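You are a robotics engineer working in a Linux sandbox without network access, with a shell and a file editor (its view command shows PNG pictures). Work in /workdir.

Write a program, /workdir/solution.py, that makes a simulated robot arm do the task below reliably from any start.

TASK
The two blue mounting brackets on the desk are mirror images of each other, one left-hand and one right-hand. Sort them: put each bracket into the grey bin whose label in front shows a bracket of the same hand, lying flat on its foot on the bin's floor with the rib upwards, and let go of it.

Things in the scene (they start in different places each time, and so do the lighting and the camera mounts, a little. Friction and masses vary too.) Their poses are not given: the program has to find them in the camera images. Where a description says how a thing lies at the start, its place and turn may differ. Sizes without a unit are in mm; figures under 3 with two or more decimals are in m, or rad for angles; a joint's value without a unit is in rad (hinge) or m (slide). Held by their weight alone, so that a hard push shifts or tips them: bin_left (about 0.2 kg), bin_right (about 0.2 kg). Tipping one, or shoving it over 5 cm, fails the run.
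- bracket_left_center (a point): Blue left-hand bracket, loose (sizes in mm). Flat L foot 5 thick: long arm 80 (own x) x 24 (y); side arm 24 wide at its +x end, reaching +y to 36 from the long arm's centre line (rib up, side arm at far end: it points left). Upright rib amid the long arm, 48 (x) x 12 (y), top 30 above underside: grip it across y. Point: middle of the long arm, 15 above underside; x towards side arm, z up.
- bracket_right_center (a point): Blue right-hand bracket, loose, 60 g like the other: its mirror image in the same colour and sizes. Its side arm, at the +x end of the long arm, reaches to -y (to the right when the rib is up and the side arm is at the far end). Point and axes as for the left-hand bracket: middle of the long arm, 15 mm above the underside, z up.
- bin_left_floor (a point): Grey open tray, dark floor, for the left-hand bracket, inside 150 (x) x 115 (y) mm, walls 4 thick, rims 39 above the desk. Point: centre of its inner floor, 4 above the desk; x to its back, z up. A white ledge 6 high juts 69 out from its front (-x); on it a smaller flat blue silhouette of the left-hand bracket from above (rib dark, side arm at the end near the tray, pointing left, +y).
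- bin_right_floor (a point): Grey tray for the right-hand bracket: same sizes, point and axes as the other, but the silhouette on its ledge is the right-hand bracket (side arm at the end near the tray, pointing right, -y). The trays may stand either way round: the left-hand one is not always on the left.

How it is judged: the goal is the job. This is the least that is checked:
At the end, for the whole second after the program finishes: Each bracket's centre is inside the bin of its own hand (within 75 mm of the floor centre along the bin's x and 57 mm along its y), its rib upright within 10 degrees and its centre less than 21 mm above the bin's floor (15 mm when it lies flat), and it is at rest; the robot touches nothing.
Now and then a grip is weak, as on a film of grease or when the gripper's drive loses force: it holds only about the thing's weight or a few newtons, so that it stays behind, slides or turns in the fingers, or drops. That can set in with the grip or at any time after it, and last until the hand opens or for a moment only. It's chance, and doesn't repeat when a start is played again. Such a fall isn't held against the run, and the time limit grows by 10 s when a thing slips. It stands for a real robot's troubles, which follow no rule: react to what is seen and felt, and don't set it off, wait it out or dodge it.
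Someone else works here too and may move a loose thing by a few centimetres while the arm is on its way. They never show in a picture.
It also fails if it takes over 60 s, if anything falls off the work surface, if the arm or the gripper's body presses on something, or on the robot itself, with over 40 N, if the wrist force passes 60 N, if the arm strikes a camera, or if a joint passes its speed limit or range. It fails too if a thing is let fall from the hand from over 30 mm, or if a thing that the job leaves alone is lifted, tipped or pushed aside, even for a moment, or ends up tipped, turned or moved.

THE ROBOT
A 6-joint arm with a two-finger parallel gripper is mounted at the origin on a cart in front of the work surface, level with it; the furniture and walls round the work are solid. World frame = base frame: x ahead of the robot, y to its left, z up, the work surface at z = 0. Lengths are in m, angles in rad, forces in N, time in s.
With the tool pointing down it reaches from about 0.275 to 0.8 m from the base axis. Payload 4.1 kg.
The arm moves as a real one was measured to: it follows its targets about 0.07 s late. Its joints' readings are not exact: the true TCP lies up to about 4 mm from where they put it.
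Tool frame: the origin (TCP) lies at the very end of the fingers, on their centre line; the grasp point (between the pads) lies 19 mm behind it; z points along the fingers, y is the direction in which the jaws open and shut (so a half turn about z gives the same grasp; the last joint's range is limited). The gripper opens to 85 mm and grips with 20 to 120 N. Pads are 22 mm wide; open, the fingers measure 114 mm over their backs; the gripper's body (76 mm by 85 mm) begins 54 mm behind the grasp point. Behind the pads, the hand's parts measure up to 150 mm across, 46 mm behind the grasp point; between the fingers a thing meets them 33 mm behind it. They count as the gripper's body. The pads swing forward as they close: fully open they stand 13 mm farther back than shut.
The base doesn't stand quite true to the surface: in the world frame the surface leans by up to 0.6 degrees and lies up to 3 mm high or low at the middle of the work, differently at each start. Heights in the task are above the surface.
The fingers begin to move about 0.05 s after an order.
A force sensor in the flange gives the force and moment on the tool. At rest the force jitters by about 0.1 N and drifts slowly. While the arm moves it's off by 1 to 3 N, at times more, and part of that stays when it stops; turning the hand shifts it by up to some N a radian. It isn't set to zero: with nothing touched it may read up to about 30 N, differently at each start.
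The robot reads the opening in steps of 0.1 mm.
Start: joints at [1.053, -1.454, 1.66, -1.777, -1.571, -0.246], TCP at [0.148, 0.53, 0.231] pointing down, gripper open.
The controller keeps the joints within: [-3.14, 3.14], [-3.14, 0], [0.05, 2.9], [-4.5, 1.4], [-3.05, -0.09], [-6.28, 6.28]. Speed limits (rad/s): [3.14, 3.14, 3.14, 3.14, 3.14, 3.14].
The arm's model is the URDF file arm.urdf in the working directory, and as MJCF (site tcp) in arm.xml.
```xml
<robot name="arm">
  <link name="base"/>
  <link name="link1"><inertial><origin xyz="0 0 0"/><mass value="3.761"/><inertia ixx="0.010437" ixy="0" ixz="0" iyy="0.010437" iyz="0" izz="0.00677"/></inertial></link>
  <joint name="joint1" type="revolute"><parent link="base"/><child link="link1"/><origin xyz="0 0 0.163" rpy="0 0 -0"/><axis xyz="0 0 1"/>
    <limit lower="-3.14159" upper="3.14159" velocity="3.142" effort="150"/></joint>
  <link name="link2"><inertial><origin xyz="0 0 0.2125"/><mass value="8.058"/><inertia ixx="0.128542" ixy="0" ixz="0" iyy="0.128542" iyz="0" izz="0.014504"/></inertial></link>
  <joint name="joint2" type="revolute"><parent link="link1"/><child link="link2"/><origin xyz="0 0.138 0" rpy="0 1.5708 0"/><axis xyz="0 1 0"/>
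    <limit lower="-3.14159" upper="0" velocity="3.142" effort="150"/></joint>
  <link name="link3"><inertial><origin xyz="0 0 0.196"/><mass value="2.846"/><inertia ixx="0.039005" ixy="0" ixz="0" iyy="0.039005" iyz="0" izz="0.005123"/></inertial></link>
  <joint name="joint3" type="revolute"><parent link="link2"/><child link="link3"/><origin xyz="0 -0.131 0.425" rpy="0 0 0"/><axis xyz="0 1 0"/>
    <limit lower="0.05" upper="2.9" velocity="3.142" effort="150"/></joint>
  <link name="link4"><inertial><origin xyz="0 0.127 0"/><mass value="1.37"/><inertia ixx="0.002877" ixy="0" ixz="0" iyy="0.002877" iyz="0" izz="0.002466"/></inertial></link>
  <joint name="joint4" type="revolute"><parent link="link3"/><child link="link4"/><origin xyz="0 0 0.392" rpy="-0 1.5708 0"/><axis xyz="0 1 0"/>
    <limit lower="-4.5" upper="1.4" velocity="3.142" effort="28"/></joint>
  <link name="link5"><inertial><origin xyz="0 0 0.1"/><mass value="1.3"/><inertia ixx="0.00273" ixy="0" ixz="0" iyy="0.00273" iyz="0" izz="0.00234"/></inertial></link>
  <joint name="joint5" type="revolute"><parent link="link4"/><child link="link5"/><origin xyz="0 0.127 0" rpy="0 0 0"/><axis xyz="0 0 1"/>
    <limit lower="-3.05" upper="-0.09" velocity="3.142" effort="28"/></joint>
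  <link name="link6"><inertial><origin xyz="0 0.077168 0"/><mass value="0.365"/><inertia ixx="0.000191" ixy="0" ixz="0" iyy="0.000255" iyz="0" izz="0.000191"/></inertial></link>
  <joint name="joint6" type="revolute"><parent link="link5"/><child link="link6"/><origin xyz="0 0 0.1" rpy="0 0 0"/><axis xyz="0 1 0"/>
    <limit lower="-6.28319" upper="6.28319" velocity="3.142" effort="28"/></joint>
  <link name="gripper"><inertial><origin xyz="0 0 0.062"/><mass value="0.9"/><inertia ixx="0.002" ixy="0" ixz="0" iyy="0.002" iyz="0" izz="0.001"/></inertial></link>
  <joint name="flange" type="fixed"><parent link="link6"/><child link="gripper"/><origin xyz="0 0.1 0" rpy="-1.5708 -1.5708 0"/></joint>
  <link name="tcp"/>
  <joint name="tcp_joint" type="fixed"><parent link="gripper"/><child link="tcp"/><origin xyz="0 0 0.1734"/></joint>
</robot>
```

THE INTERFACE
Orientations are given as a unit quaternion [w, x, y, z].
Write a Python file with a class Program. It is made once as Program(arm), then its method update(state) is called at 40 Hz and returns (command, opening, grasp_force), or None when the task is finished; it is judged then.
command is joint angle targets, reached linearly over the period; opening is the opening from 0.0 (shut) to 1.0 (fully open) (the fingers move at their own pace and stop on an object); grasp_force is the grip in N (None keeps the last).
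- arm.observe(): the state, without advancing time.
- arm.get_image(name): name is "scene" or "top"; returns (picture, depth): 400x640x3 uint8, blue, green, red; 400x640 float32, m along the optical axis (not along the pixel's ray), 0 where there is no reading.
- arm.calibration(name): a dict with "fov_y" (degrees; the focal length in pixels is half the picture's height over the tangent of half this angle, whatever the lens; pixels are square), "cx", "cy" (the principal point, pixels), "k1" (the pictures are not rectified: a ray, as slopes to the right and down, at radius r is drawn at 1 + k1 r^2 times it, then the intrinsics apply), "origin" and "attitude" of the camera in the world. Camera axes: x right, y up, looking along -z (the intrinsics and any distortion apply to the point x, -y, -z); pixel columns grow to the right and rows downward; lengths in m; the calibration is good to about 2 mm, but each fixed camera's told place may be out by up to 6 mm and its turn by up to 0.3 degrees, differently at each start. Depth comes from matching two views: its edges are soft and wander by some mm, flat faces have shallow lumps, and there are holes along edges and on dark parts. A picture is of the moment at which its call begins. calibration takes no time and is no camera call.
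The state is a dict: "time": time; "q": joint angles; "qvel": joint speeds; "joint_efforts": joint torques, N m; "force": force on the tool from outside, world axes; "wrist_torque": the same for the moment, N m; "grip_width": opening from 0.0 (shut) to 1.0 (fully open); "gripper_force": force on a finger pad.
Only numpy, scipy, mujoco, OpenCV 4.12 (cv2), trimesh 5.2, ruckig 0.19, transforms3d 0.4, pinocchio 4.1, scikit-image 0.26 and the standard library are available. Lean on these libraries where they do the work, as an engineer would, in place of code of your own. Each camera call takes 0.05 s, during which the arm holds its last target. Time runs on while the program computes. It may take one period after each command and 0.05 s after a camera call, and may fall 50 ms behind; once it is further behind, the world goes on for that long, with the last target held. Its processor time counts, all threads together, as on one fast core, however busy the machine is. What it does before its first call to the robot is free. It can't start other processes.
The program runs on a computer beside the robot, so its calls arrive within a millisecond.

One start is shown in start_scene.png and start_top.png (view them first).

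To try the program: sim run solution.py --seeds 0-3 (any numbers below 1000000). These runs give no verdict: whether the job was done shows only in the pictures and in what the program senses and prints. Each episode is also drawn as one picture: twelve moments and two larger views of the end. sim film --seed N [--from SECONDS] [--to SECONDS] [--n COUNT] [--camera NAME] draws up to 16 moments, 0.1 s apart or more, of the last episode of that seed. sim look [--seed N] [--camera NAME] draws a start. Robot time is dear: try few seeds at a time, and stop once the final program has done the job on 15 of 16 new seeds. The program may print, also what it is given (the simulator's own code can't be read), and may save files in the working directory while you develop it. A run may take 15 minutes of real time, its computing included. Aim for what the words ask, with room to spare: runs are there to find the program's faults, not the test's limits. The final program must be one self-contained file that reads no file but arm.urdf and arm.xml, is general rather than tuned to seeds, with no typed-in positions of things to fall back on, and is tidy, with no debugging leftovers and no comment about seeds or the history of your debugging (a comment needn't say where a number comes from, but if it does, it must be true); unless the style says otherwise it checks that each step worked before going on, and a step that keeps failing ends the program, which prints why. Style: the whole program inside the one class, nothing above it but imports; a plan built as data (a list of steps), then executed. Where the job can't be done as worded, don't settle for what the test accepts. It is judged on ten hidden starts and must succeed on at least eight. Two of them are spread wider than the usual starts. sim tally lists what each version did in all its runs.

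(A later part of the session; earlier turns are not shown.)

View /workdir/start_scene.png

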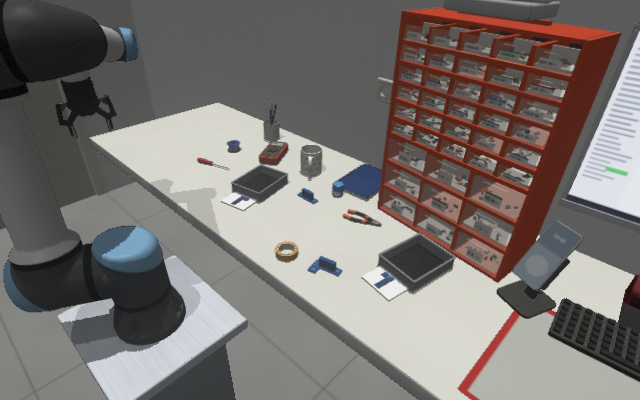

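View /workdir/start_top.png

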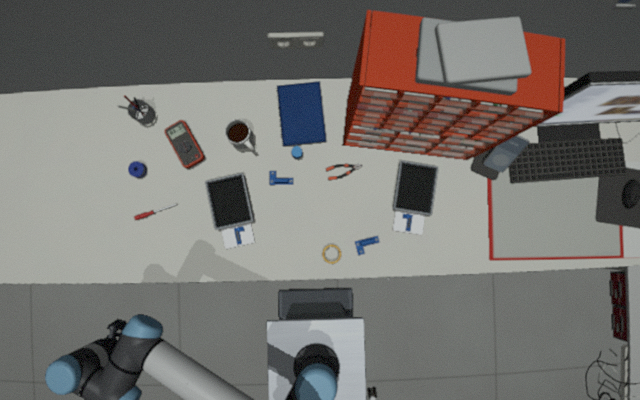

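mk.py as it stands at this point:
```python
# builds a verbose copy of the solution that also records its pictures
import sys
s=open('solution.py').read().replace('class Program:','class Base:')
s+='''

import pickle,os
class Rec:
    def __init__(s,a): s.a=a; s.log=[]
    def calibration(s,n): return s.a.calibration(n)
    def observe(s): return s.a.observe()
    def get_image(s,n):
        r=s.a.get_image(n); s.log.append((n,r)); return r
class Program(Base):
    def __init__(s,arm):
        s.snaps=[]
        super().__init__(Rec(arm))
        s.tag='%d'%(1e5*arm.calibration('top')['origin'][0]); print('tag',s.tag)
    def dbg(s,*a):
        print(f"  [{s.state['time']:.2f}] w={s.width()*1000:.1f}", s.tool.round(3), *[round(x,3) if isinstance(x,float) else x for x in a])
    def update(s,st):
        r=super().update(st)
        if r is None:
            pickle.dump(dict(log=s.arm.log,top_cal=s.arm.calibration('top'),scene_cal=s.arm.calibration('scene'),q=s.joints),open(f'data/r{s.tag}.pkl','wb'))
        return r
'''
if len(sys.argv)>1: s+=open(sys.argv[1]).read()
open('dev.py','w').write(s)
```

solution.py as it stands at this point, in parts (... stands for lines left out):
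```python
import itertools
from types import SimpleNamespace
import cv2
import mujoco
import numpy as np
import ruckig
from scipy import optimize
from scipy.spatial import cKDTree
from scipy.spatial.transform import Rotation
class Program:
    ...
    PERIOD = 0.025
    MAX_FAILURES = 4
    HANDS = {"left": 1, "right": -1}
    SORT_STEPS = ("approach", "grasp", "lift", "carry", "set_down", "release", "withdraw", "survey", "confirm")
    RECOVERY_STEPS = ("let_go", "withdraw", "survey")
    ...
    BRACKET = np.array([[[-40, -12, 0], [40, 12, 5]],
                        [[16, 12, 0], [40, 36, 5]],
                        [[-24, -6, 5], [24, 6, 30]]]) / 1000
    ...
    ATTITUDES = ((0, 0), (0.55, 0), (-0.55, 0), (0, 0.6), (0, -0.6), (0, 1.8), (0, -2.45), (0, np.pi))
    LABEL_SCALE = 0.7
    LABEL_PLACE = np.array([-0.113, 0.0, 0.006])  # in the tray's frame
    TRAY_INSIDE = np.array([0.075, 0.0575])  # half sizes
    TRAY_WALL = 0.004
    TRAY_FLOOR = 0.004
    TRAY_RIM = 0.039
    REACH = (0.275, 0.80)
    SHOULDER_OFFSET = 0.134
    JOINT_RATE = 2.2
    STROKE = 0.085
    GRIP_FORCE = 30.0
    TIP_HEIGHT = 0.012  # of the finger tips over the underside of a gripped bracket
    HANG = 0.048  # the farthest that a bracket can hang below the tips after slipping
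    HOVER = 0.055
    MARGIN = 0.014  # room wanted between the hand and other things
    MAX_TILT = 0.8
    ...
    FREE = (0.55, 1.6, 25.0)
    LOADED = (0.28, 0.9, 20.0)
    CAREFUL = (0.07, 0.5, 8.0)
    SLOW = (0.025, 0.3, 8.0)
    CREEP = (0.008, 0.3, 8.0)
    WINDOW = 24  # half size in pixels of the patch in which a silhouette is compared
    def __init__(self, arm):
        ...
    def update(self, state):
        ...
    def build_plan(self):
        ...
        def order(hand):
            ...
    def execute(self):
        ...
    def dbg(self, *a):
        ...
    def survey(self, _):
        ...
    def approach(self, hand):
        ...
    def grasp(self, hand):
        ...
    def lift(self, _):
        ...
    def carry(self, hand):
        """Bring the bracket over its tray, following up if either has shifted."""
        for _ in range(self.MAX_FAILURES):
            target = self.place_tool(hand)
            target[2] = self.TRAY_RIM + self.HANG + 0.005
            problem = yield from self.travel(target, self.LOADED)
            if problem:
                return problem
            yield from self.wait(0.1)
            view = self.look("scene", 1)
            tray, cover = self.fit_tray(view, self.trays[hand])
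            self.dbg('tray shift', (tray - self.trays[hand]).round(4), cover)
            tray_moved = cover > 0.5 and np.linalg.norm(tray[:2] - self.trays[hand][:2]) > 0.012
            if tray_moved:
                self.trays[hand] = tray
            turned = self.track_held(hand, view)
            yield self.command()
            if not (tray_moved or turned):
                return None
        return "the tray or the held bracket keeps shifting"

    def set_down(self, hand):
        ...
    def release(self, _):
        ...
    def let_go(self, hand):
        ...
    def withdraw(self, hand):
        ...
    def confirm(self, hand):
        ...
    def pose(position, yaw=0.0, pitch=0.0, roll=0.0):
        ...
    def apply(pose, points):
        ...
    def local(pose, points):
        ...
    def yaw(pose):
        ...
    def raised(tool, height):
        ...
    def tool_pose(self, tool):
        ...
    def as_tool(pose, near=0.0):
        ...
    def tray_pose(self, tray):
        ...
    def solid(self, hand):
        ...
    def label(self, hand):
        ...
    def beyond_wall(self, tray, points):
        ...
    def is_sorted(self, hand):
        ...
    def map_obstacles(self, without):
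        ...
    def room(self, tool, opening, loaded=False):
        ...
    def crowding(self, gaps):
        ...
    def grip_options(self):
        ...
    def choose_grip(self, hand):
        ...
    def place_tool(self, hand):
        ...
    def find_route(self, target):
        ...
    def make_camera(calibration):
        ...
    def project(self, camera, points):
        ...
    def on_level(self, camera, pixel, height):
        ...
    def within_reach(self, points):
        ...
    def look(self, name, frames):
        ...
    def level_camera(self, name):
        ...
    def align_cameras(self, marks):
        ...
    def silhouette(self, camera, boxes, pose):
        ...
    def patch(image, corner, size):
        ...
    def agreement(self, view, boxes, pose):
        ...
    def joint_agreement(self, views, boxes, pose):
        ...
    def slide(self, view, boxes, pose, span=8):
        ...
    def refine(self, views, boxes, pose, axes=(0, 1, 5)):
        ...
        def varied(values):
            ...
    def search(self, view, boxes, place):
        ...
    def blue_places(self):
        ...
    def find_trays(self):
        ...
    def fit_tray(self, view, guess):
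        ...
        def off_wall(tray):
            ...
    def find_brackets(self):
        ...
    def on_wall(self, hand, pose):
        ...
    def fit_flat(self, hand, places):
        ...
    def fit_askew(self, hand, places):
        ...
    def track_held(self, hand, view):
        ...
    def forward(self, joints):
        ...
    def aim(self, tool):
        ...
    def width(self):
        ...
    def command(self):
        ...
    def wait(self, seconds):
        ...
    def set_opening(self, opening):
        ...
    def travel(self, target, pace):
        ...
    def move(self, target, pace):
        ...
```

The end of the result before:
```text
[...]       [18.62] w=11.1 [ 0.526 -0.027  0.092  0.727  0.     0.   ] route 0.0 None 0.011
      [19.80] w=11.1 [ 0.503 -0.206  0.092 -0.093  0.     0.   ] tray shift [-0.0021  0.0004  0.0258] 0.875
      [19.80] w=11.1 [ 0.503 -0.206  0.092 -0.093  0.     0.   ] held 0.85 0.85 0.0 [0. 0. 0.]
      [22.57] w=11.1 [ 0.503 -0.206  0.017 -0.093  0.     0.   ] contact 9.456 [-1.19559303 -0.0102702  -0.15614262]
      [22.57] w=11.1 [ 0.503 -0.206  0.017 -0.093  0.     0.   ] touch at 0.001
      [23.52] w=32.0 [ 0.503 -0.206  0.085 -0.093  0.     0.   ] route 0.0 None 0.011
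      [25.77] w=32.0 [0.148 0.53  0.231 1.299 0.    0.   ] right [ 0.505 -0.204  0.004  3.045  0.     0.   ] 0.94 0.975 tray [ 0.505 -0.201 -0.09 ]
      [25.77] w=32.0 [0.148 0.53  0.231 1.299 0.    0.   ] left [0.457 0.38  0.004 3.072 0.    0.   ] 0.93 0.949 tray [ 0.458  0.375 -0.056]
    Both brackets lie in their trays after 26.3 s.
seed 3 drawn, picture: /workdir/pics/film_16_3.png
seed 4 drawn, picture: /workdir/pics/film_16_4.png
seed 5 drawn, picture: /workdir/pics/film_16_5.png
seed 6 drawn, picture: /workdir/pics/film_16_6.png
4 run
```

```bash
cd /workdir; sed -i "s/^import pickle,os/import pickle,os\nnp.set_printoptions(suppress=True,linewidth=250,precision=3)/" mk.py; cat > droptest.txt <<'E'
    def command(s):
        c=super().command()
        if not hasattr(s,'drop'): s.drop=dict(t=None,gap=np.random.default_rng(int(s.tag)).uniform(0.03,0.06))
        d=s.drop
        if d['t'] is None and s.held is not None and s.tool[2]>.08 and min(s.beyond_wall(t,s.tool[:3]) for t in s.trays.values())<d['gap']:
            d['t']=s.state['time']; print('TEST DROP',d)
        if d['t'] is not None and s.state['time']<d['t']+.15: return c[0],0.3,c[2]
        return c
E
python mk.py droptest.txt; sim run dev.py --seeds 8-11 > log.txt; grep -v -e label -e align -e 'peak ' -e 'None$' -e route -e hover -e 'tray shift' -e contact log.txt | cut -c1-230
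```

```text
seed 8: ran (40.94 s, 3.62 s of it while the program computed)
  peaks (forces smoothed over 0.04 s; joint_speed as a share of its limit): {'wrist_N': 9.06, 'joint_speed': 0.53}; upsets: ['bracket_left was moved 16 mm at 2.9 s']
  printed:
    tag 40378
      [0.10] w=85.0 [0.148 0.53  0.231 1.299 0.    0.   ] flat left 0.92
      [0.10] w=85.0 [0.148 0.53  0.231 1.299 0.    0.   ] left [ 0.448 -0.045  0.    -1.669  0.     0.   ] 0.92 0.908 tray [0.507 0.389 0.096]
      [0.10] w=85.0 [0.148 0.53  0.231 1.299 0.    0.   ] flat right 0.9
      [0.10] w=85.0 [0.148 0.53  0.231 1.299 0.    0.   ] right [ 0.569  0.041  0.    -1.67   0.     0.   ] 0.9 0.882 tray [ 0.545 -0.295 -0.061]
      [1.62] w=85.0 [0.148 0.53  0.231 1.299 0.    0.   ] grip namespace(cost=np.float64(0.0), tool=array([0.569, 0.039, 0.012, 1.472, 0.   , 0.   ]), opening=np.float64(0.046), width=np.float64(0.012), room=np.float64(0.053969766
    TEST DROP {'t': 7.4917, 'gap': 0.04800145303487457}
      [7.99] w=0.0 [ 0.543 -0.291  0.092 -0.018  0.     0.   ] carry right the bracket slipped out of the fingers
    8.0 s: carry failed: the bracket slipped out of the fingers
      [11.12] w=32.0 [0.148 0.53  0.231 1.299 0.    0.   ] flat left 0.92
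      [11.12] w=32.0 [0.148 0.53  0.231 1.299 0.    0.   ] left [ 0.458 -0.032  0.    -1.657  0.     0.   ] 0.92 0.91 tray [0.507 0.389 0.098]
      [11.12] w=32.0 [0.148 0.53  0.231 1.299 0.    0.   ] flat right 0.75
      [11.12] w=32.0 [0.148 0.53  0.231 1.299 0.    0.   ] right [ 0.458 -0.033  0.     1.545  0.     0.   ] 0.79 0.796 tray [ 0.544 -0.295 -0.058]
      [12.07] w=32.0 [0.148 0.53  0.231 1.299 0.    0.   ] grip namespace(cost=np.float64(0.0), tool=array([ 0.458, -0.034,  0.012,  1.484,  0.   ,  0.   ]), opening=np.float64(0.046), width=np.float64(0.012), room=np.float64(0.04
      [19.00] w=11.1 [0.504 0.394 0.092 0.098 0.    0.   ] held 0.76 0.76 0.0 [0. 0. 0.]
      [21.70] w=11.1 [0.504 0.394 0.017 0.098 0.    0.   ] touch at 0.001
      [24.02] w=32.0 [0.148 0.53  0.231 1.299 0.    0.   ] flat left 0.89
      [24.02] w=32.0 [0.148 0.53  0.231 1.299 0.    0.   ] left [ 0.506  0.393  0.004 -3.025  0.     0.   ] 0.89 0.93 tray [0.507 0.39  0.109]
      [24.02] w=32.0 [0.148 0.53  0.231 1.299 0.    0.   ] flat right 0.53
      [24.02] w=32.0 [0.148 0.53  0.231 1.299 0.    0.   ] right [ 0.547 -0.224  0.022  0.179  0.395 -0.827] 0.72 0.768 tray [ 0.545 -0.296 -0.066]
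      [25.12] w=32.0 [0.148 0.53  0.231 1.299 0.    0.   ] grip namespace(cost=np.float64(0.8050050651365963), tool=array([ 0.541, -0.213,  0.035,  0.539,  0.038, -0.747]), opening=np.float64(0.046), width=np.float64(0.012), room=
      [32.90] w=11.1 [ 0.536 -0.29   0.092 -0.066 -0.5    0.   ] held 0.58 0.58 0.0 [0. 0. 0.]
      [35.73] w=11.1 [ 0.536 -0.29   0.02  -0.066 -0.5    0.   ] touch at -0.0
      [39.10] w=32.0 [ 0.148  0.53   0.231  1.299  0.    -0.   ] flat right 0.91
      [39.10] w=32.0 [ 0.148  0.53   0.231  1.299  0.    -0.   ] right [ 0.549 -0.291  0.004  3.049  0.     0.   ] 0.91 0.969 tray [ 0.545 -0.297 -0.067]
      [39.10] w=32.0 [ 0.148  0.53   0.231  1.299  0.    -0.   ] flat left 0.89
      [39.10] w=32.0 [ 0.148  0.53   0.231  1.299  0.    -0.   ] left [ 0.506  0.393  0.004 -3.045  0.     0.   ] 0.89 0.936 tray [0.507 0.39  0.111]
    Both brackets lie in their trays after 39.6 s.
seed 9: stopped at 31.23 s: the program stopped with an error, or used up its computing time (31.23 s, 3.86 s of it while the program computed)
  peaks (forces smoothed over 0.04 s; joint_speed as a share of its limit): {'wrist_N': 5.47, 'joint_speed': 0.44}; upsets: ['bracket_left was moved 22 mm at 2.4 s']
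  printed:
    tag 40711
      [0.10] w=85.0 [0.148 0.53  0.231 1.299 0.    0.   ] flat right 0.9
      [0.10] w=85.0 [0.148 0.53  0.231 1.299 0.    0.   ] right [ 0.435 -0.042  0.    -1.1    0.     0.   ] 0.9 0.854 tray [0.454 0.224 0.169]
      [0.10] w=85.0 [0.148 0.53  0.231 1.299 0.    0.   ] flat left 0.89
      [0.10] w=85.0 [0.148 0.53  0.231 1.299 0.    0.   ] left [ 0.506  0.021  0.    -2.954  0.     0.   ] 0.89 0.841 tray [ 0.559 -0.206  0.102]
      [1.24] w=85.0 [0.148 0.53  0.231 1.299 0.    0.   ] grip namespace(cost=np.float64(0.0), tool=array([0.504, 0.021, 0.012, 0.187, 0.   , 0.   ]), opening=np.float64(0.046), width=np.float64(0.012), room=np.float64(0.058997657
      [3.07] w=46.0 [0.504 0.021 0.067 0.187 0.    0.   ] approach left the left-hand bracket was moved
    3.1 s: approach failed: the left-hand bracket was moved
      [5.22] w=46.0 [0.148 0.53  0.231 1.299 0.    0.   ] flat right 0.88
      [5.22] w=46.0 [0.148 0.53  0.231 1.299 0.    0.   ] right [ 0.435 -0.041  0.    -1.098  0.     0.   ] 0.88 0.822 tray [0.454 0.225 0.168]
      [5.22] w=46.0 [0.148 0.53  0.231 1.299 0.    0.   ] flat left 0.84
      [5.22] w=46.0 [0.148 0.53  0.231 1.299 0.    0.   ] left [ 0.487  0.01   0.    -2.965  0.     0.   ] 0.84 0.743 tray [ 0.56  -0.207  0.107]
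      [5.76] w=46.0 [0.148 0.53  0.231 1.299 0.    0.   ] grip namespace(cost=np.float64(0.0), tool=array([0.485, 0.01 , 0.012, 0.177, 0.   , 0.   ]), opening=np.float64(0.046), width=np.float64(0.012), room=np.float64(0.037794721
    TEST DROP {'t': 11.2083, 'gap': 0.059527984080518265}
      [11.71] w=0.0 [ 0.554 -0.192  0.092  0.11   0.     0.   ] carry left the bracket slipped out of the fingers
    11.7 s: carry failed: the bracket slipped out of the fingers
      [14.61] w=32.0 [0.148 0.53  0.231 1.299 0.    0.   ] flat right 0.91
      [14.61] w=32.0 [0.148 0.53  0.231 1.299 0.    0.   ] right [ 0.435 -0.041  0.    -1.091  0.     0.   ] 0.91 0.881 tray [0.454 0.224 0.173]
      [14.61] w=32.0 [0.148 0.53  0.231 1.299 0.    0.   ] flat left 0.72
      [14.61] w=32.0 [0.148 0.53  0.231 1.299 0.    0.   ] left [ 0.539 -0.129  0.01  -2.991 -0.021  1.73 ] 0.85 0.813 tray [ 0.56  -0.206  0.104]
      [15.68] w=32.0 [0.148 0.53  0.231 1.299 0.    0.   ] grip namespace(cost=np.float64(0.0), tool=array([ 0.436, -0.043,  0.012, -1.091,  0.   ,  0.   ]), opening=np.float64(0.046), width=np.float64(0.012), room=np.float64(0.03
      [22.66] w=11.1 [0.455 0.23  0.092 0.173 0.    0.   ] held 0.85 0.85 0.0 [0. 0. 0.]
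      [25.46] w=11.1 [0.455 0.23  0.016 0.173 0.    0.   ] touch at 0.0
      [27.86] w=32.0 [0.148 0.53  0.231 1.299 0.    0.   ] flat right 0.9
      [27.86] w=32.0 [0.148 0.53  0.231 1.299 0.    0.   ] right [0.456 0.232 0.004 0.179 0.    0.   ] 0.9 0.972 tray [0.454 0.224 0.169]
      [27.86] w=32.0 [0.148 0.53  0.231 1.299 0.    0.   ] flat left 0.77
      [27.86] w=32.0 [0.148 0.53  0.231 1.299 0.    0.   ] left [ 0.539 -0.129  0.011 -2.991 -0.02   1.727] 0.85 0.814 tray [ 0.56  -0.206  0.112]
      [28.93] w=32.0 [0.148 0.53  0.231 1.299 0.    0.   ] approach left the left-hand bracket has tipped over, so that its rib is out of reach
    28.9 s: approach failed: the left-hand bracket has tipped over, so that its rib is out of reach
      [29.02] w=32.0 [0.148 0.53  0.231 1.299 0.    0.   ] flat right 0.91
      [29.02] w=32.0 [0.148 0.53  0.231 1.299 0.    0.   ] right [0.456 0.232 0.004 0.177 0.    0.   ] 0.91 0.977 tray [0.454 0.225 0.17 ]
      [29.02] w=32.0 [0.148 0.53  0.231 1.299 0.    0.   ] flat left 0.77
      [29.02] w=32.0 [0.148 0.53  0.231 1.299 0.    0.   ] left [ 0.539 -0.13   0.011 -2.994 -0.006  1.722] 0.85 0.797 tray [ 0.56  -0.206  0.105]Traceback (most recent call last):
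      File "/workdir/dev.py", line 769, in update
        pickle.dump(dict(log=s.arm.log,top_cal=s.arm.calibration('top'),scene_cal=s.arm.calibration('scene'),q=s.joints),open(f'data/r{s.tag}.pkl','wb'))
        ~~~~~~~~~~~^^^^^^^^^^^^^^^^^^^^^^^^^^^^^^^^^^^^^^^^^^^^^^^^^^^^^^^^^^^^^^^^^^^^^^^^^^^^^^^^^^^^^^^^^^^^^^^^^^^^^^^^^^^^^^^^^^^^^^^^^^^^^^^^^^^^^^
    OSError: [Errno 27] File too large
    
      [30.05] w=32.0 [0.148 0.53  0.231 1.299 0.    0.   ] approach left the left-hand bracket has tipped over, so that its rib is out of reach
    30.1 s: approach failed: the left-hand bracket has tipped over, so that its rib is out of reach
      [30.15] w=32.0 [0.148 0.53  0.231 1.299 0.    0.   ] flat right 0.91
      [30.15] w=32.0 [0.148 0.53  0.231 1.299 0.    0.   ] right [0.456 0.232 0.004 0.169 0.    0.   ] 0.91 0.976 tray [0.454 0.224 0.17 ]
      [30.15] w=32.0 [0.148 0.53  0.231 1.299 0.    0.   ] flat left 0.77
      [30.15] w=32.0 [0.148 0.53  0.231 1.299 0.    0.   ] left [ 0.539 -0.13   0.011 -2.979 -0.02   1.717] 0.85 0.81 tray [ 0.56  -0.206  0.112]
      [31.23] w=32.0 [0.148 0.53  0.231 1.299 0.    0.   ] approach left the left-hand bracket has tipped over, so that its rib is out of reach
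    31.2 s: approach failed: the left-hand bracket has tipped over, so that its rib is out of reach
    Giving up, as approach keeps failing: the left-hand bracket has tipped over, so that its rib is out of reach
seed 10: stopped at 27.34 s: the program stopped with an error, or used up its computing time (27.34 s, 4.62 s of it while the program computed)
  peaks (forces smoothed over 0.04 s; joint_speed as a share of its limit): {'wrist_N': 8.17, 'joint_speed': 0.47}
  printed:
    tag 42228
      [0.16] w=85.0 [0.148 0.53  0.231 1.299 0.    0.   ] flat right 0.97
      [0.16] w=85.0 [0.148 0.53  0.231 1.299 0.    0.   ] right [ 0.519 -0.154  0.    -2.553  0.     0.   ] 0.97 0.955 tray [ 0.574 -0.302  0.13 ]
      [0.16] w=85.0 [0.148 0.53  0.231 1.299 0.    0.   ] flat left 0.96
      [0.16] w=85.0 [0.148 0.53  0.231 1.299 0.    0.   ] left [0.519 0.041 0.    0.321 0.    0.   ] 0.96 0.951 tray [ 0.51   0.201 -0.151]
      [1.41] w=85.0 [0.148 0.53  0.231 1.299 0.    0.   ] grip namespace(cost=np.float64(0.0), tool=array([0.521, 0.042, 0.012, 0.321, 0.   , 0.   ]), opening=np.float64(0.046), width=np.float64(0.012), room=np.float64(0.040360403
    TEST DROP {'t': 6.5583, 'gap': 0.05780462530188746}
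      [7.06] w=0.0 [ 0.512  0.185  0.092 -0.119  0.     0.   ] carry left the bracket slipped out of the fingers
    7.1 s: carry failed: the bracket slipped out of the fingers
      [9.46] w=32.0 [0.148 0.53  0.231 1.299 0.    0.   ] flat right 0.96
      [9.46] w=32.0 [0.148 0.53  0.231 1.299 0.    0.   ] right [ 0.519 -0.154  0.    -2.556  0.     0.   ] 0.96 0.956 tray [ 0.574 -0.302  0.125]
      [9.46] w=32.0 [0.148 0.53  0.231 1.299 0.    0.   ] flat left 0.69
      [9.46] w=32.0 [0.148 0.53  0.231 1.299 0.    0.   ] left [ 0.519  0.115  0.013 -0.552 -0.013  1.745] 0.95 0.951 tray [ 0.51   0.202 -0.158]
      [10.45] w=32.0 [0.148 0.53  0.231 1.299 0.    0.   ] grip namespace(cost=np.float64(0.0), tool=array([ 0.518, -0.155,  0.012,  0.585,  0.   ,  0.   ]), opening=np.float64(0.046), width=np.float64(0.012), room=np.float64(0.03
      [16.62] w=11.1 [ 0.573 -0.308  0.092  0.125  0.     0.   ] held 0.87 0.78 0.25 [-0.017  0.     0.003]
      [19.38] w=11.1 [ 0.573 -0.308  0.017  0.125  0.     0.   ] touch at 0.001
      [22.65] w=32.0 [0.148 0.53  0.231 1.299 0.    0.   ] flat right 0.91
      [22.65] w=32.0 [0.148 0.53  0.231 1.299 0.    0.   ] right [ 0.572 -0.304  0.004 -3.031  0.     0.   ] 0.91 0.985 tray [ 0.574 -0.302  0.13 ]
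      [22.65] w=32.0 [0.148 0.53  0.231 1.299 0.    0.   ] flat left 0.72
      [22.65] w=32.0 [0.148 0.53  0.231 1.299 0.    0.   ] left [ 0.518  0.115  0.013 -0.55  -0.017  1.765] 0.95 0.952 tray [ 0.511  0.202 -0.155]
      [23.73] w=32.0 [0.148 0.53  0.231 1.299 0.    0.   ] approach left the left-hand bracket has tipped over, so that its rib is out of reach
    23.7 s: approach failed: the left-hand bracket has tipped over, so that its rib is out of reach
      [23.82] w=32.0 [0.148 0.53  0.231 1.299 0.    0.   ] flat right 0.91
      [23.82] w=32.0 [0.148 0.53  0.231 1.299 0.    0.   ] right [ 0.572 -0.304  0.004 -3.035  0.     0.   ] 0.91 0.985 tray [ 0.574 -0.302  0.119]
      [23.82] w=32.0 [0.148 0.53  0.231 1.299 0.    0.   ] flat left 0.71
      [23.82] w=32.0 [0.148 0.53  0.231 1.299 0.    0.   ] left [ 0.518  0.115  0.013 -0.554 -0.017  1.75 ] 0.95 0.952 tray [ 0.511  0.202 -0.16 ]
      [24.77] w=32.0 [0.148 0.53  0.231 1.299 0.    0.   ] approach left the left-hand bracket has tipped over, so that its rib is out of reach
    24.8 s: approach failed: the left-hand bracket has tipped over, so that its rib is out of reach
      [24.87] w=32.0 [0.148 0.53  0.231 1.299 0.    0.   ] flat right 0.9
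      [24.87] w=32.0 [0.148 0.53  0.231 1.299 0.    0.   ] right [ 0.572 -0.304  0.004 -3.037  0.     0.   ] 0.9 0.985 tray [ 0.574 -0.302  0.122]
      [24.87] w=32.0 [0.148 0.53  0.231 1.299 0.    0.   ] flat left 0.71
      [24.87] w=32.0 [0.148 0.53  0.231 1.299 0.    0.   ] left [ 0.519  0.115  0.013 -0.55  -0.003  1.74 ] 0.95 0.947 tray [ 0.511  0.202 -0.159]
      [26.04] w=32.0 [0.148 0.53  0.231 1.299 0.    0.   ] approach left the left-hand bracket has tipped over, so that its rib is out of reach
    26.0 s: approach failed: the left-hand bracket has tipped over, so that its rib is out of reachTraceback (most recent call last):
      File "/workdir/dev.py", line 769, in update
        pickle.dump(dict(log=s.arm.log,top_cal=s.arm.calibration('top'),scene_cal=s.arm.calibration('scene'),q=s.joints),open(f'data/r{s.tag}.pkl','wb'))
        ~~~~~~~~~~~^^^^^^^^^^^^^^^^^^^^^^^^^^^^^^^^^^^^^^^^^^^^^^^^^^^^^^^^^^^^^^^^^^^^^^^^^^^^^^^^^^^^^^^^^^^^^^^^^^^^^^^^^^^^^^^^^^^^^^^^^^^^^^^^^^^^^^
    OSError: [Errno 27] File too large
    
      [26.14] w=32.0 [0.148 0.53  0.231 1.299 0.    0.   ] flat right 0.91
      [26.14] w=32.0 [0.148 0.53  0.231 1.299 0.    0.   ] right [ 0.572 -0.304  0.004 -3.034  0.     0.   ] 0.91 0.985 tray [ 0.574 -0.301  0.121]
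      [26.14] w=32.0 [0.148 0.53  0.231 1.299 0.    0.   ] flat left 0.71
      [26.14] w=32.0 [0.148 0.53  0.231 1.299 0.    0.   ] left [ 0.518  0.115  0.013 -0.542  0.009  1.745] 0.95 0.949 tray [ 0.51   0.202 -0.159]
      [27.34] w=32.0 [0.148 0.53  0.231 1.299 0.    0.   ] approach left the left-hand bracket has tipped over, so that its rib is out of reach
    27.3 s: approach failed: the left-hand bracket has tipped over, so that its rib is out of reach
    Giving up, as approach keeps failing: the left-hand bracket has tipped over, so that its rib is out of reach
seed 11: stopped at 27.39 s: the program stopped with an error, or used up its computing time (27.39 s, 4.77 s of it while the program computed)
  peaks (forces smoothed over 0.04 s; joint_speed as a share of its limit): {'wrist_N': 5.21, 'joint_speed': 0.65}
  printed:
    tag 39553
      [0.15] w=85.0 [0.148 0.53  0.231 1.299 0.    0.   ] flat right 0.94
      [0.15] w=85.0 [0.148 0.53  0.231 1.299 0.    0.   ] right [ 0.451 -0.041  0.     0.889  0.     0.   ] 0.94 0.926 tray [ 0.582 -0.228 -0.162]
      [0.15] w=85.0 [0.148 0.53  0.231 1.299 0.    0.   ] flat left 0.94
      [0.15] w=85.0 [0.148 0.53  0.231 1.299 0.    0.   ] left [0.491 0.099 0.    0.951 0.    0.   ] 0.94 0.937 tray [ 0.578  0.231 -0.176]
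      [1.27] w=85.0 [0.148 0.53  0.231 1.299 0.    0.   ] grip namespace(cost=np.float64(0.0), tool=array([0.492, 0.1  , 0.012, 0.951, 0.   , 0.   ]), opening=np.float64(0.046), width=np.float64(0.012), room=np.float64(0.052058776
    TEST DROP {'t': 6.3, 'gap': 0.05734980119807195}
      [6.88] w=0.0 [ 0.568  0.209  0.092 -0.025  0.     0.   ] carry left the bracket slipped out of the fingers
    6.9 s: carry failed: the bracket slipped out of the fingers
      [9.28] w=32.0 [0.148 0.53  0.231 1.299 0.    0.   ] flat right 0.94
      [9.28] w=32.0 [0.148 0.53  0.231 1.299 0.    0.   ] right [ 0.451 -0.041  0.     0.889  0.     0.   ] 0.94 0.926 tray [ 0.582 -0.228 -0.146]
      [9.28] w=32.0 [0.148 0.53  0.231 1.299 0.    0.   ] flat left 0.68
      [9.28] w=32.0 [0.148 0.53  0.231 1.299 0.    0.   ] left [0.516 0.139 0.015 0.364 0.004 1.799] 0.93 0.946 tray [ 0.578  0.231 -0.182]
      [10.31] w=32.0 [0.148 0.53  0.231 1.299 0.    0.   ] grip namespace(cost=np.float64(0.0), tool=array([ 0.452, -0.04 ,  0.012,  0.889,  0.   ,  0.   ]), opening=np.float64(0.046), width=np.float64(0.012), room=np.float64(0.06
      [16.51] w=11.1 [ 0.584 -0.223  0.092 -0.146  0.     0.   ] held 0.86 0.86 0.0 [0. 0. 0.]
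      [19.23] w=11.1 [ 0.584 -0.223  0.017 -0.146  0.     0.   ] touch at 0.001
      [22.46] w=32.0 [0.148 0.53  0.231 1.299 0.    0.   ] flat right 0.89
      [22.46] w=32.0 [0.148 0.53  0.231 1.299 0.    0.   ] right [ 0.58  -0.222  0.004 -0.147  0.     0.   ] 0.89 0.964 tray [ 0.582 -0.228 -0.148]
      [22.46] w=32.0 [0.148 0.53  0.231 1.299 0.    0.   ] flat left 0.7
      [22.46] w=32.0 [0.148 0.53  0.231 1.299 0.    0.   ] left [0.517 0.139 0.013 0.368 0.021 1.768] 0.93 0.934 tray [ 0.578  0.231 -0.184]
      [23.63] w=32.0 [0.148 0.53  0.231 1.299 0.    0.   ] approach left the left-hand bracket has tipped over, so that its rib is out of reach
    23.6 s: approach failed: the left-hand bracket has tipped over, so that its rib is out of reach
      [23.73] w=32.0 [0.148 0.53  0.231 1.299 0.    0.   ] flat right 0.89
      [23.73] w=32.0 [0.148 0.53  0.231 1.299 0.    0.   ] right [ 0.58  -0.222  0.004 -0.149  0.     0.   ] 0.89 0.962 tray [ 0.582 -0.228 -0.159]
      [23.73] w=32.0 [0.148 0.53  0.231 1.299 0.    0.   ] flat left 0.7
      [23.73] w=32.0 [0.148 0.53  0.231 1.299 0.    0.   ] left [0.517 0.139 0.013 0.366 0.044 1.763] 0.93 0.941 tray [ 0.578  0.231 -0.174]
      [24.88] w=32.0 [0.148 0.53  0.231 1.299 0.    0.   ] approach left the left-hand bracket has tipped over, so that its rib is out of reach
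    24.9 s: approach failed: the left-hand bracket has tipped over, so that its rib is out of reach
      [24.98] w=32.0 [0.148 0.53  0.231 1.299 0.    0.   ] flat right 0.89
      [24.98] w=32.0 [0.148 0.53  0.231 1.299 0.    0.   ] right [ 0.58  -0.222  0.004 -0.151  0.     0.   ] 0.89 0.963 tray [ 0.582 -0.228 -0.15 ]
      [24.98] w=32.0 [0.148 0.53  0.231 1.299 0.    0.   ] flat left 0.7
      [24.98] w=32.0 [0.148 0.53  0.231 1.299 0.    0.   ] left [0.517 0.139 0.013 0.364 0.023 1.777] 0.93 0.944 tray [ 0.579  0.231 -0.18 ]
      [26.17] w=32.0 [0.148 0.53  0.231 1.299 0.    0.   ] approach left the left-hand bracket has tipped over, so that its rib is out of reach
    26.2 s: approach failed: the left-hand bracket has tipped over, so that its rib is out of reach
      [26.17] w=32.0 [0.148 0.53  0.231 1.299 0.    0.   ]Traceback (most recent call last):
      File "/workdir/dev.py", line 769, in update
        pickle.dump(dict(log=s.arm.log,top_cal=s.arm.calibration('top'),scene_cal=s.arm.calibration('scene'),q=s.joints),open(f'data/r{s.tag}.pkl','wb'))
        ~~~~~~~~~~~^^^^^^^^^^^^^^^^^^^^^^^^^^^^^^^^^^^^^^^^^^^^^^^^^^^^^^^^^^^^^^^^^^^^^^^^^^^^^^^^^^^^^^^^^^^^^^^^^^^^^^^^^^^^^^^^^^^^^^^^^^^^^^^^^^^^^^
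    OSError: [Errno 27] File too large
      [26.27] w=32.0 [0.148 0.53  0.231 1.299 0.    0.   ] flat right 0.89
      [26.27] w=32.0 [0.148 0.53  0.231 1.299 0.    0.   ] right [ 0.58  -0.223  0.004 -0.155  0.     0.   ] 0.89 0.966 tray [ 0.582 -0.228 -0.151]
      [26.27] w=32.0 [0.148 0.53  0.231 1.299 0.    0.   ] flat left 0.7
      [26.27] w=32.0 [0.148 0.53  0.231 1.299 0.    0.   ] left [0.516 0.138 0.014 0.363 0.026 1.785] 0.93 0.945 tray [ 0.578  0.231 -0.192]
      [27.39] w=32.0 [0.148 0.53  0.231 1.299 0.    0.   ] approach left the left-hand bracket has tipped over, so that its rib is out of reach
    27.4 s: approach failed: the left-hand bracket has tipped over, so that its rib is out of reach
    Giving up, as approach keeps failing: the left-hand bracket has tipped over, so that its rib is out of reach
seed 8 drawn, picture: /workdir/pics/film_20_8.png
seed 9 drawn, picture: /workdir/pics/film_20_9.png
seed 10 drawn, picture: /workdir/pics/film_20_10.png
seed 11 drawn, picture: /workdir/pics/film_20_11.png
4 run
```

View /workdir/pics/film_20_8.png

View /workdir/pics/film_20_10.png

```bash
cd /workdir; ls -la data; wc -l solution.py
```

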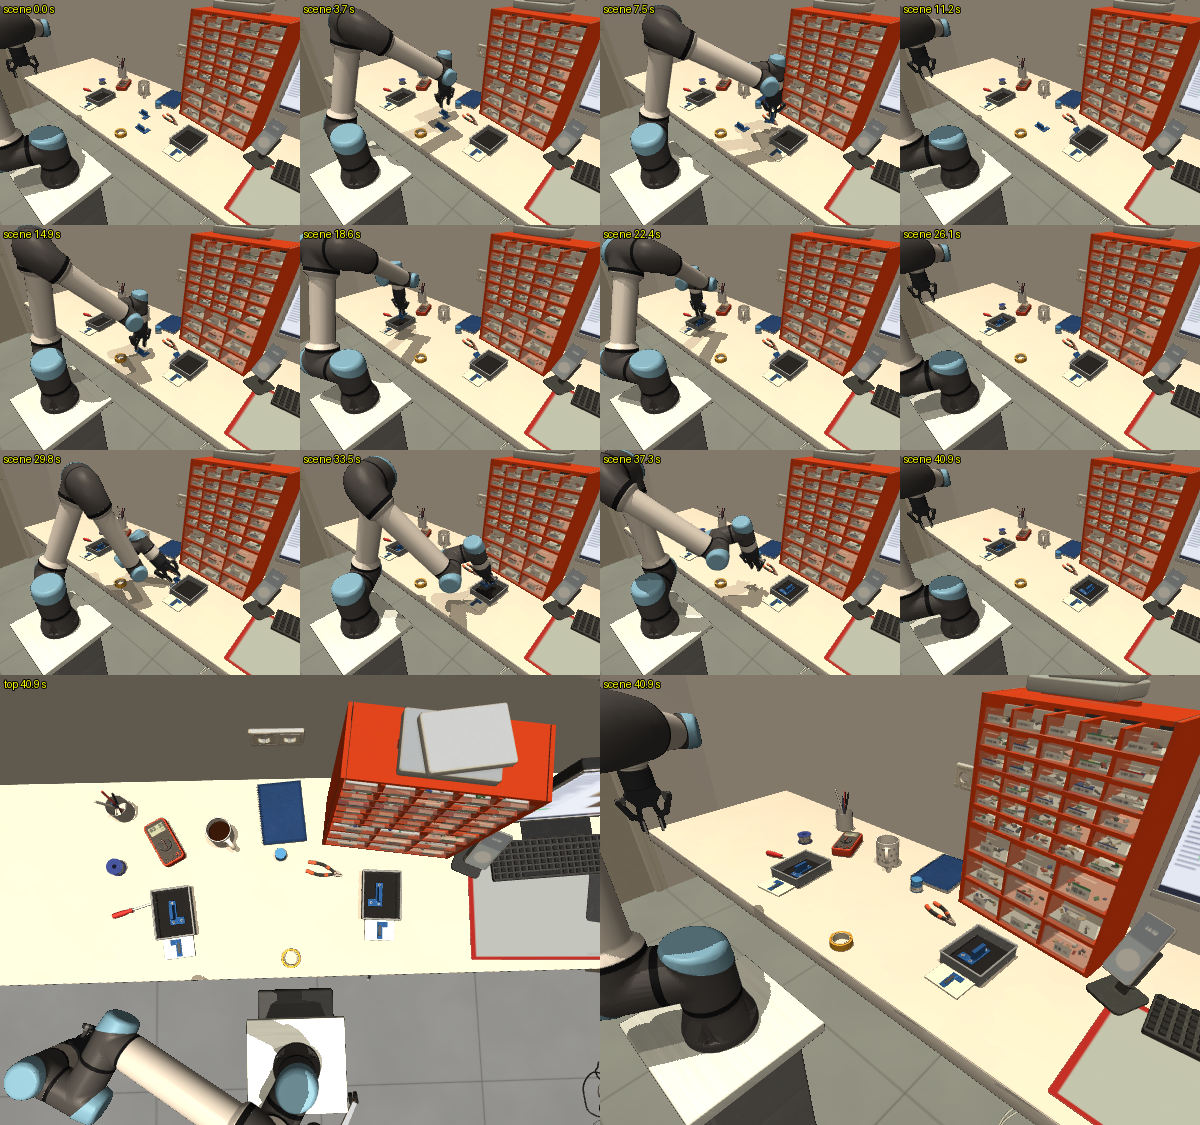

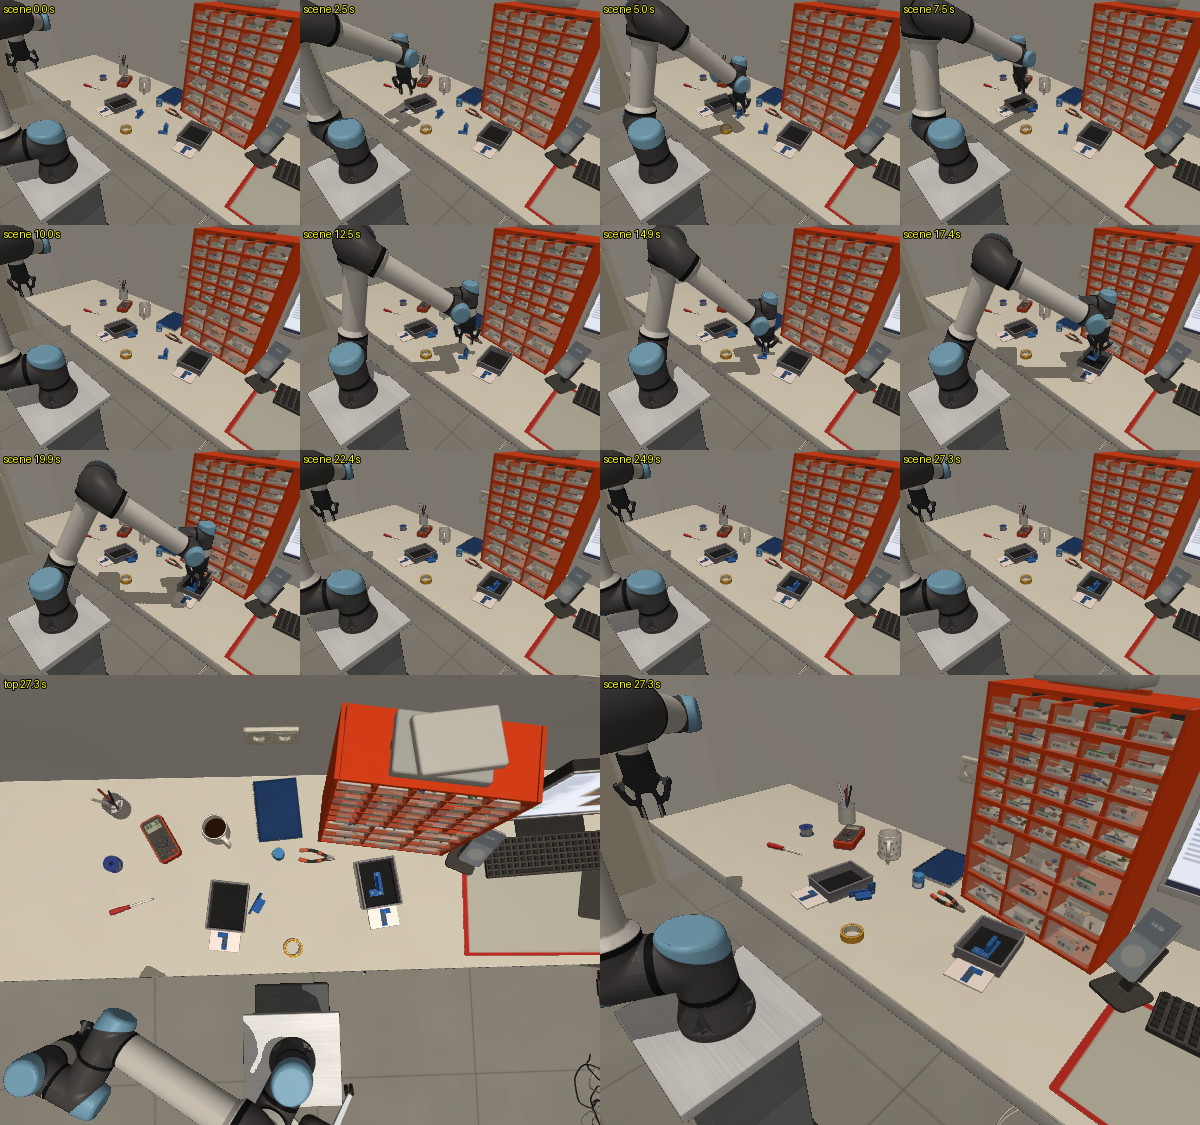

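```text
total 530920
drwxr-xr-x 2 agent agent     4096 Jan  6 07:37 .
drwxr-xr-x 4 agent agent     4096 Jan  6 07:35 ..
-rw-r--r-- 1 agent agent 14337835 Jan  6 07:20 c0.pkl
-rw-r--r-- 1 agent agent 14337835 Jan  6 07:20 c1.pkl
-rw-r--r-- 1 agent agent 14337835 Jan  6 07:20 c2.pkl
-rw-r--r-- 1 agent agent 14337835 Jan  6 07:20 c3.pkl
-rw-r--r-- 1 agent agent 14337835 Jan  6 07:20 c4.pkl
-rw-r--r-- 1 agent agent 14337835 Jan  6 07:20 c5.pkl
-rw-r--r-- 1 agent agent 14337835 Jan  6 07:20 c6.pkl
-rw-r--r-- 1 agent agent 14337835 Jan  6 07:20 c7.pkl
-rw-r--r-- 1 agent agent 67108864 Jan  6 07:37 r39553.pkl
-rw-r--r-- 1 agent agent 43011113 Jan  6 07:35 r40027.pkl
-rw-r--r-- 1 agent agent 55555813 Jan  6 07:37 r40378.pkl
-rw-r--r-- 1 agent agent 67108864 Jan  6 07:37 r40711.pkl
-rw-r--r-- 1 agent agent 43011113 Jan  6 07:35 r41090.pkl
-rw-r--r-- 1 agent agent 43011113 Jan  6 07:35 r41790.pkl
-rw-r--r-- 1 agent agent 67108864 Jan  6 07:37 r42228.pkl
-rw-r--r-- 1 agent agent 43011113 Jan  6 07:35 r43374.pkl
748 solution.py
```

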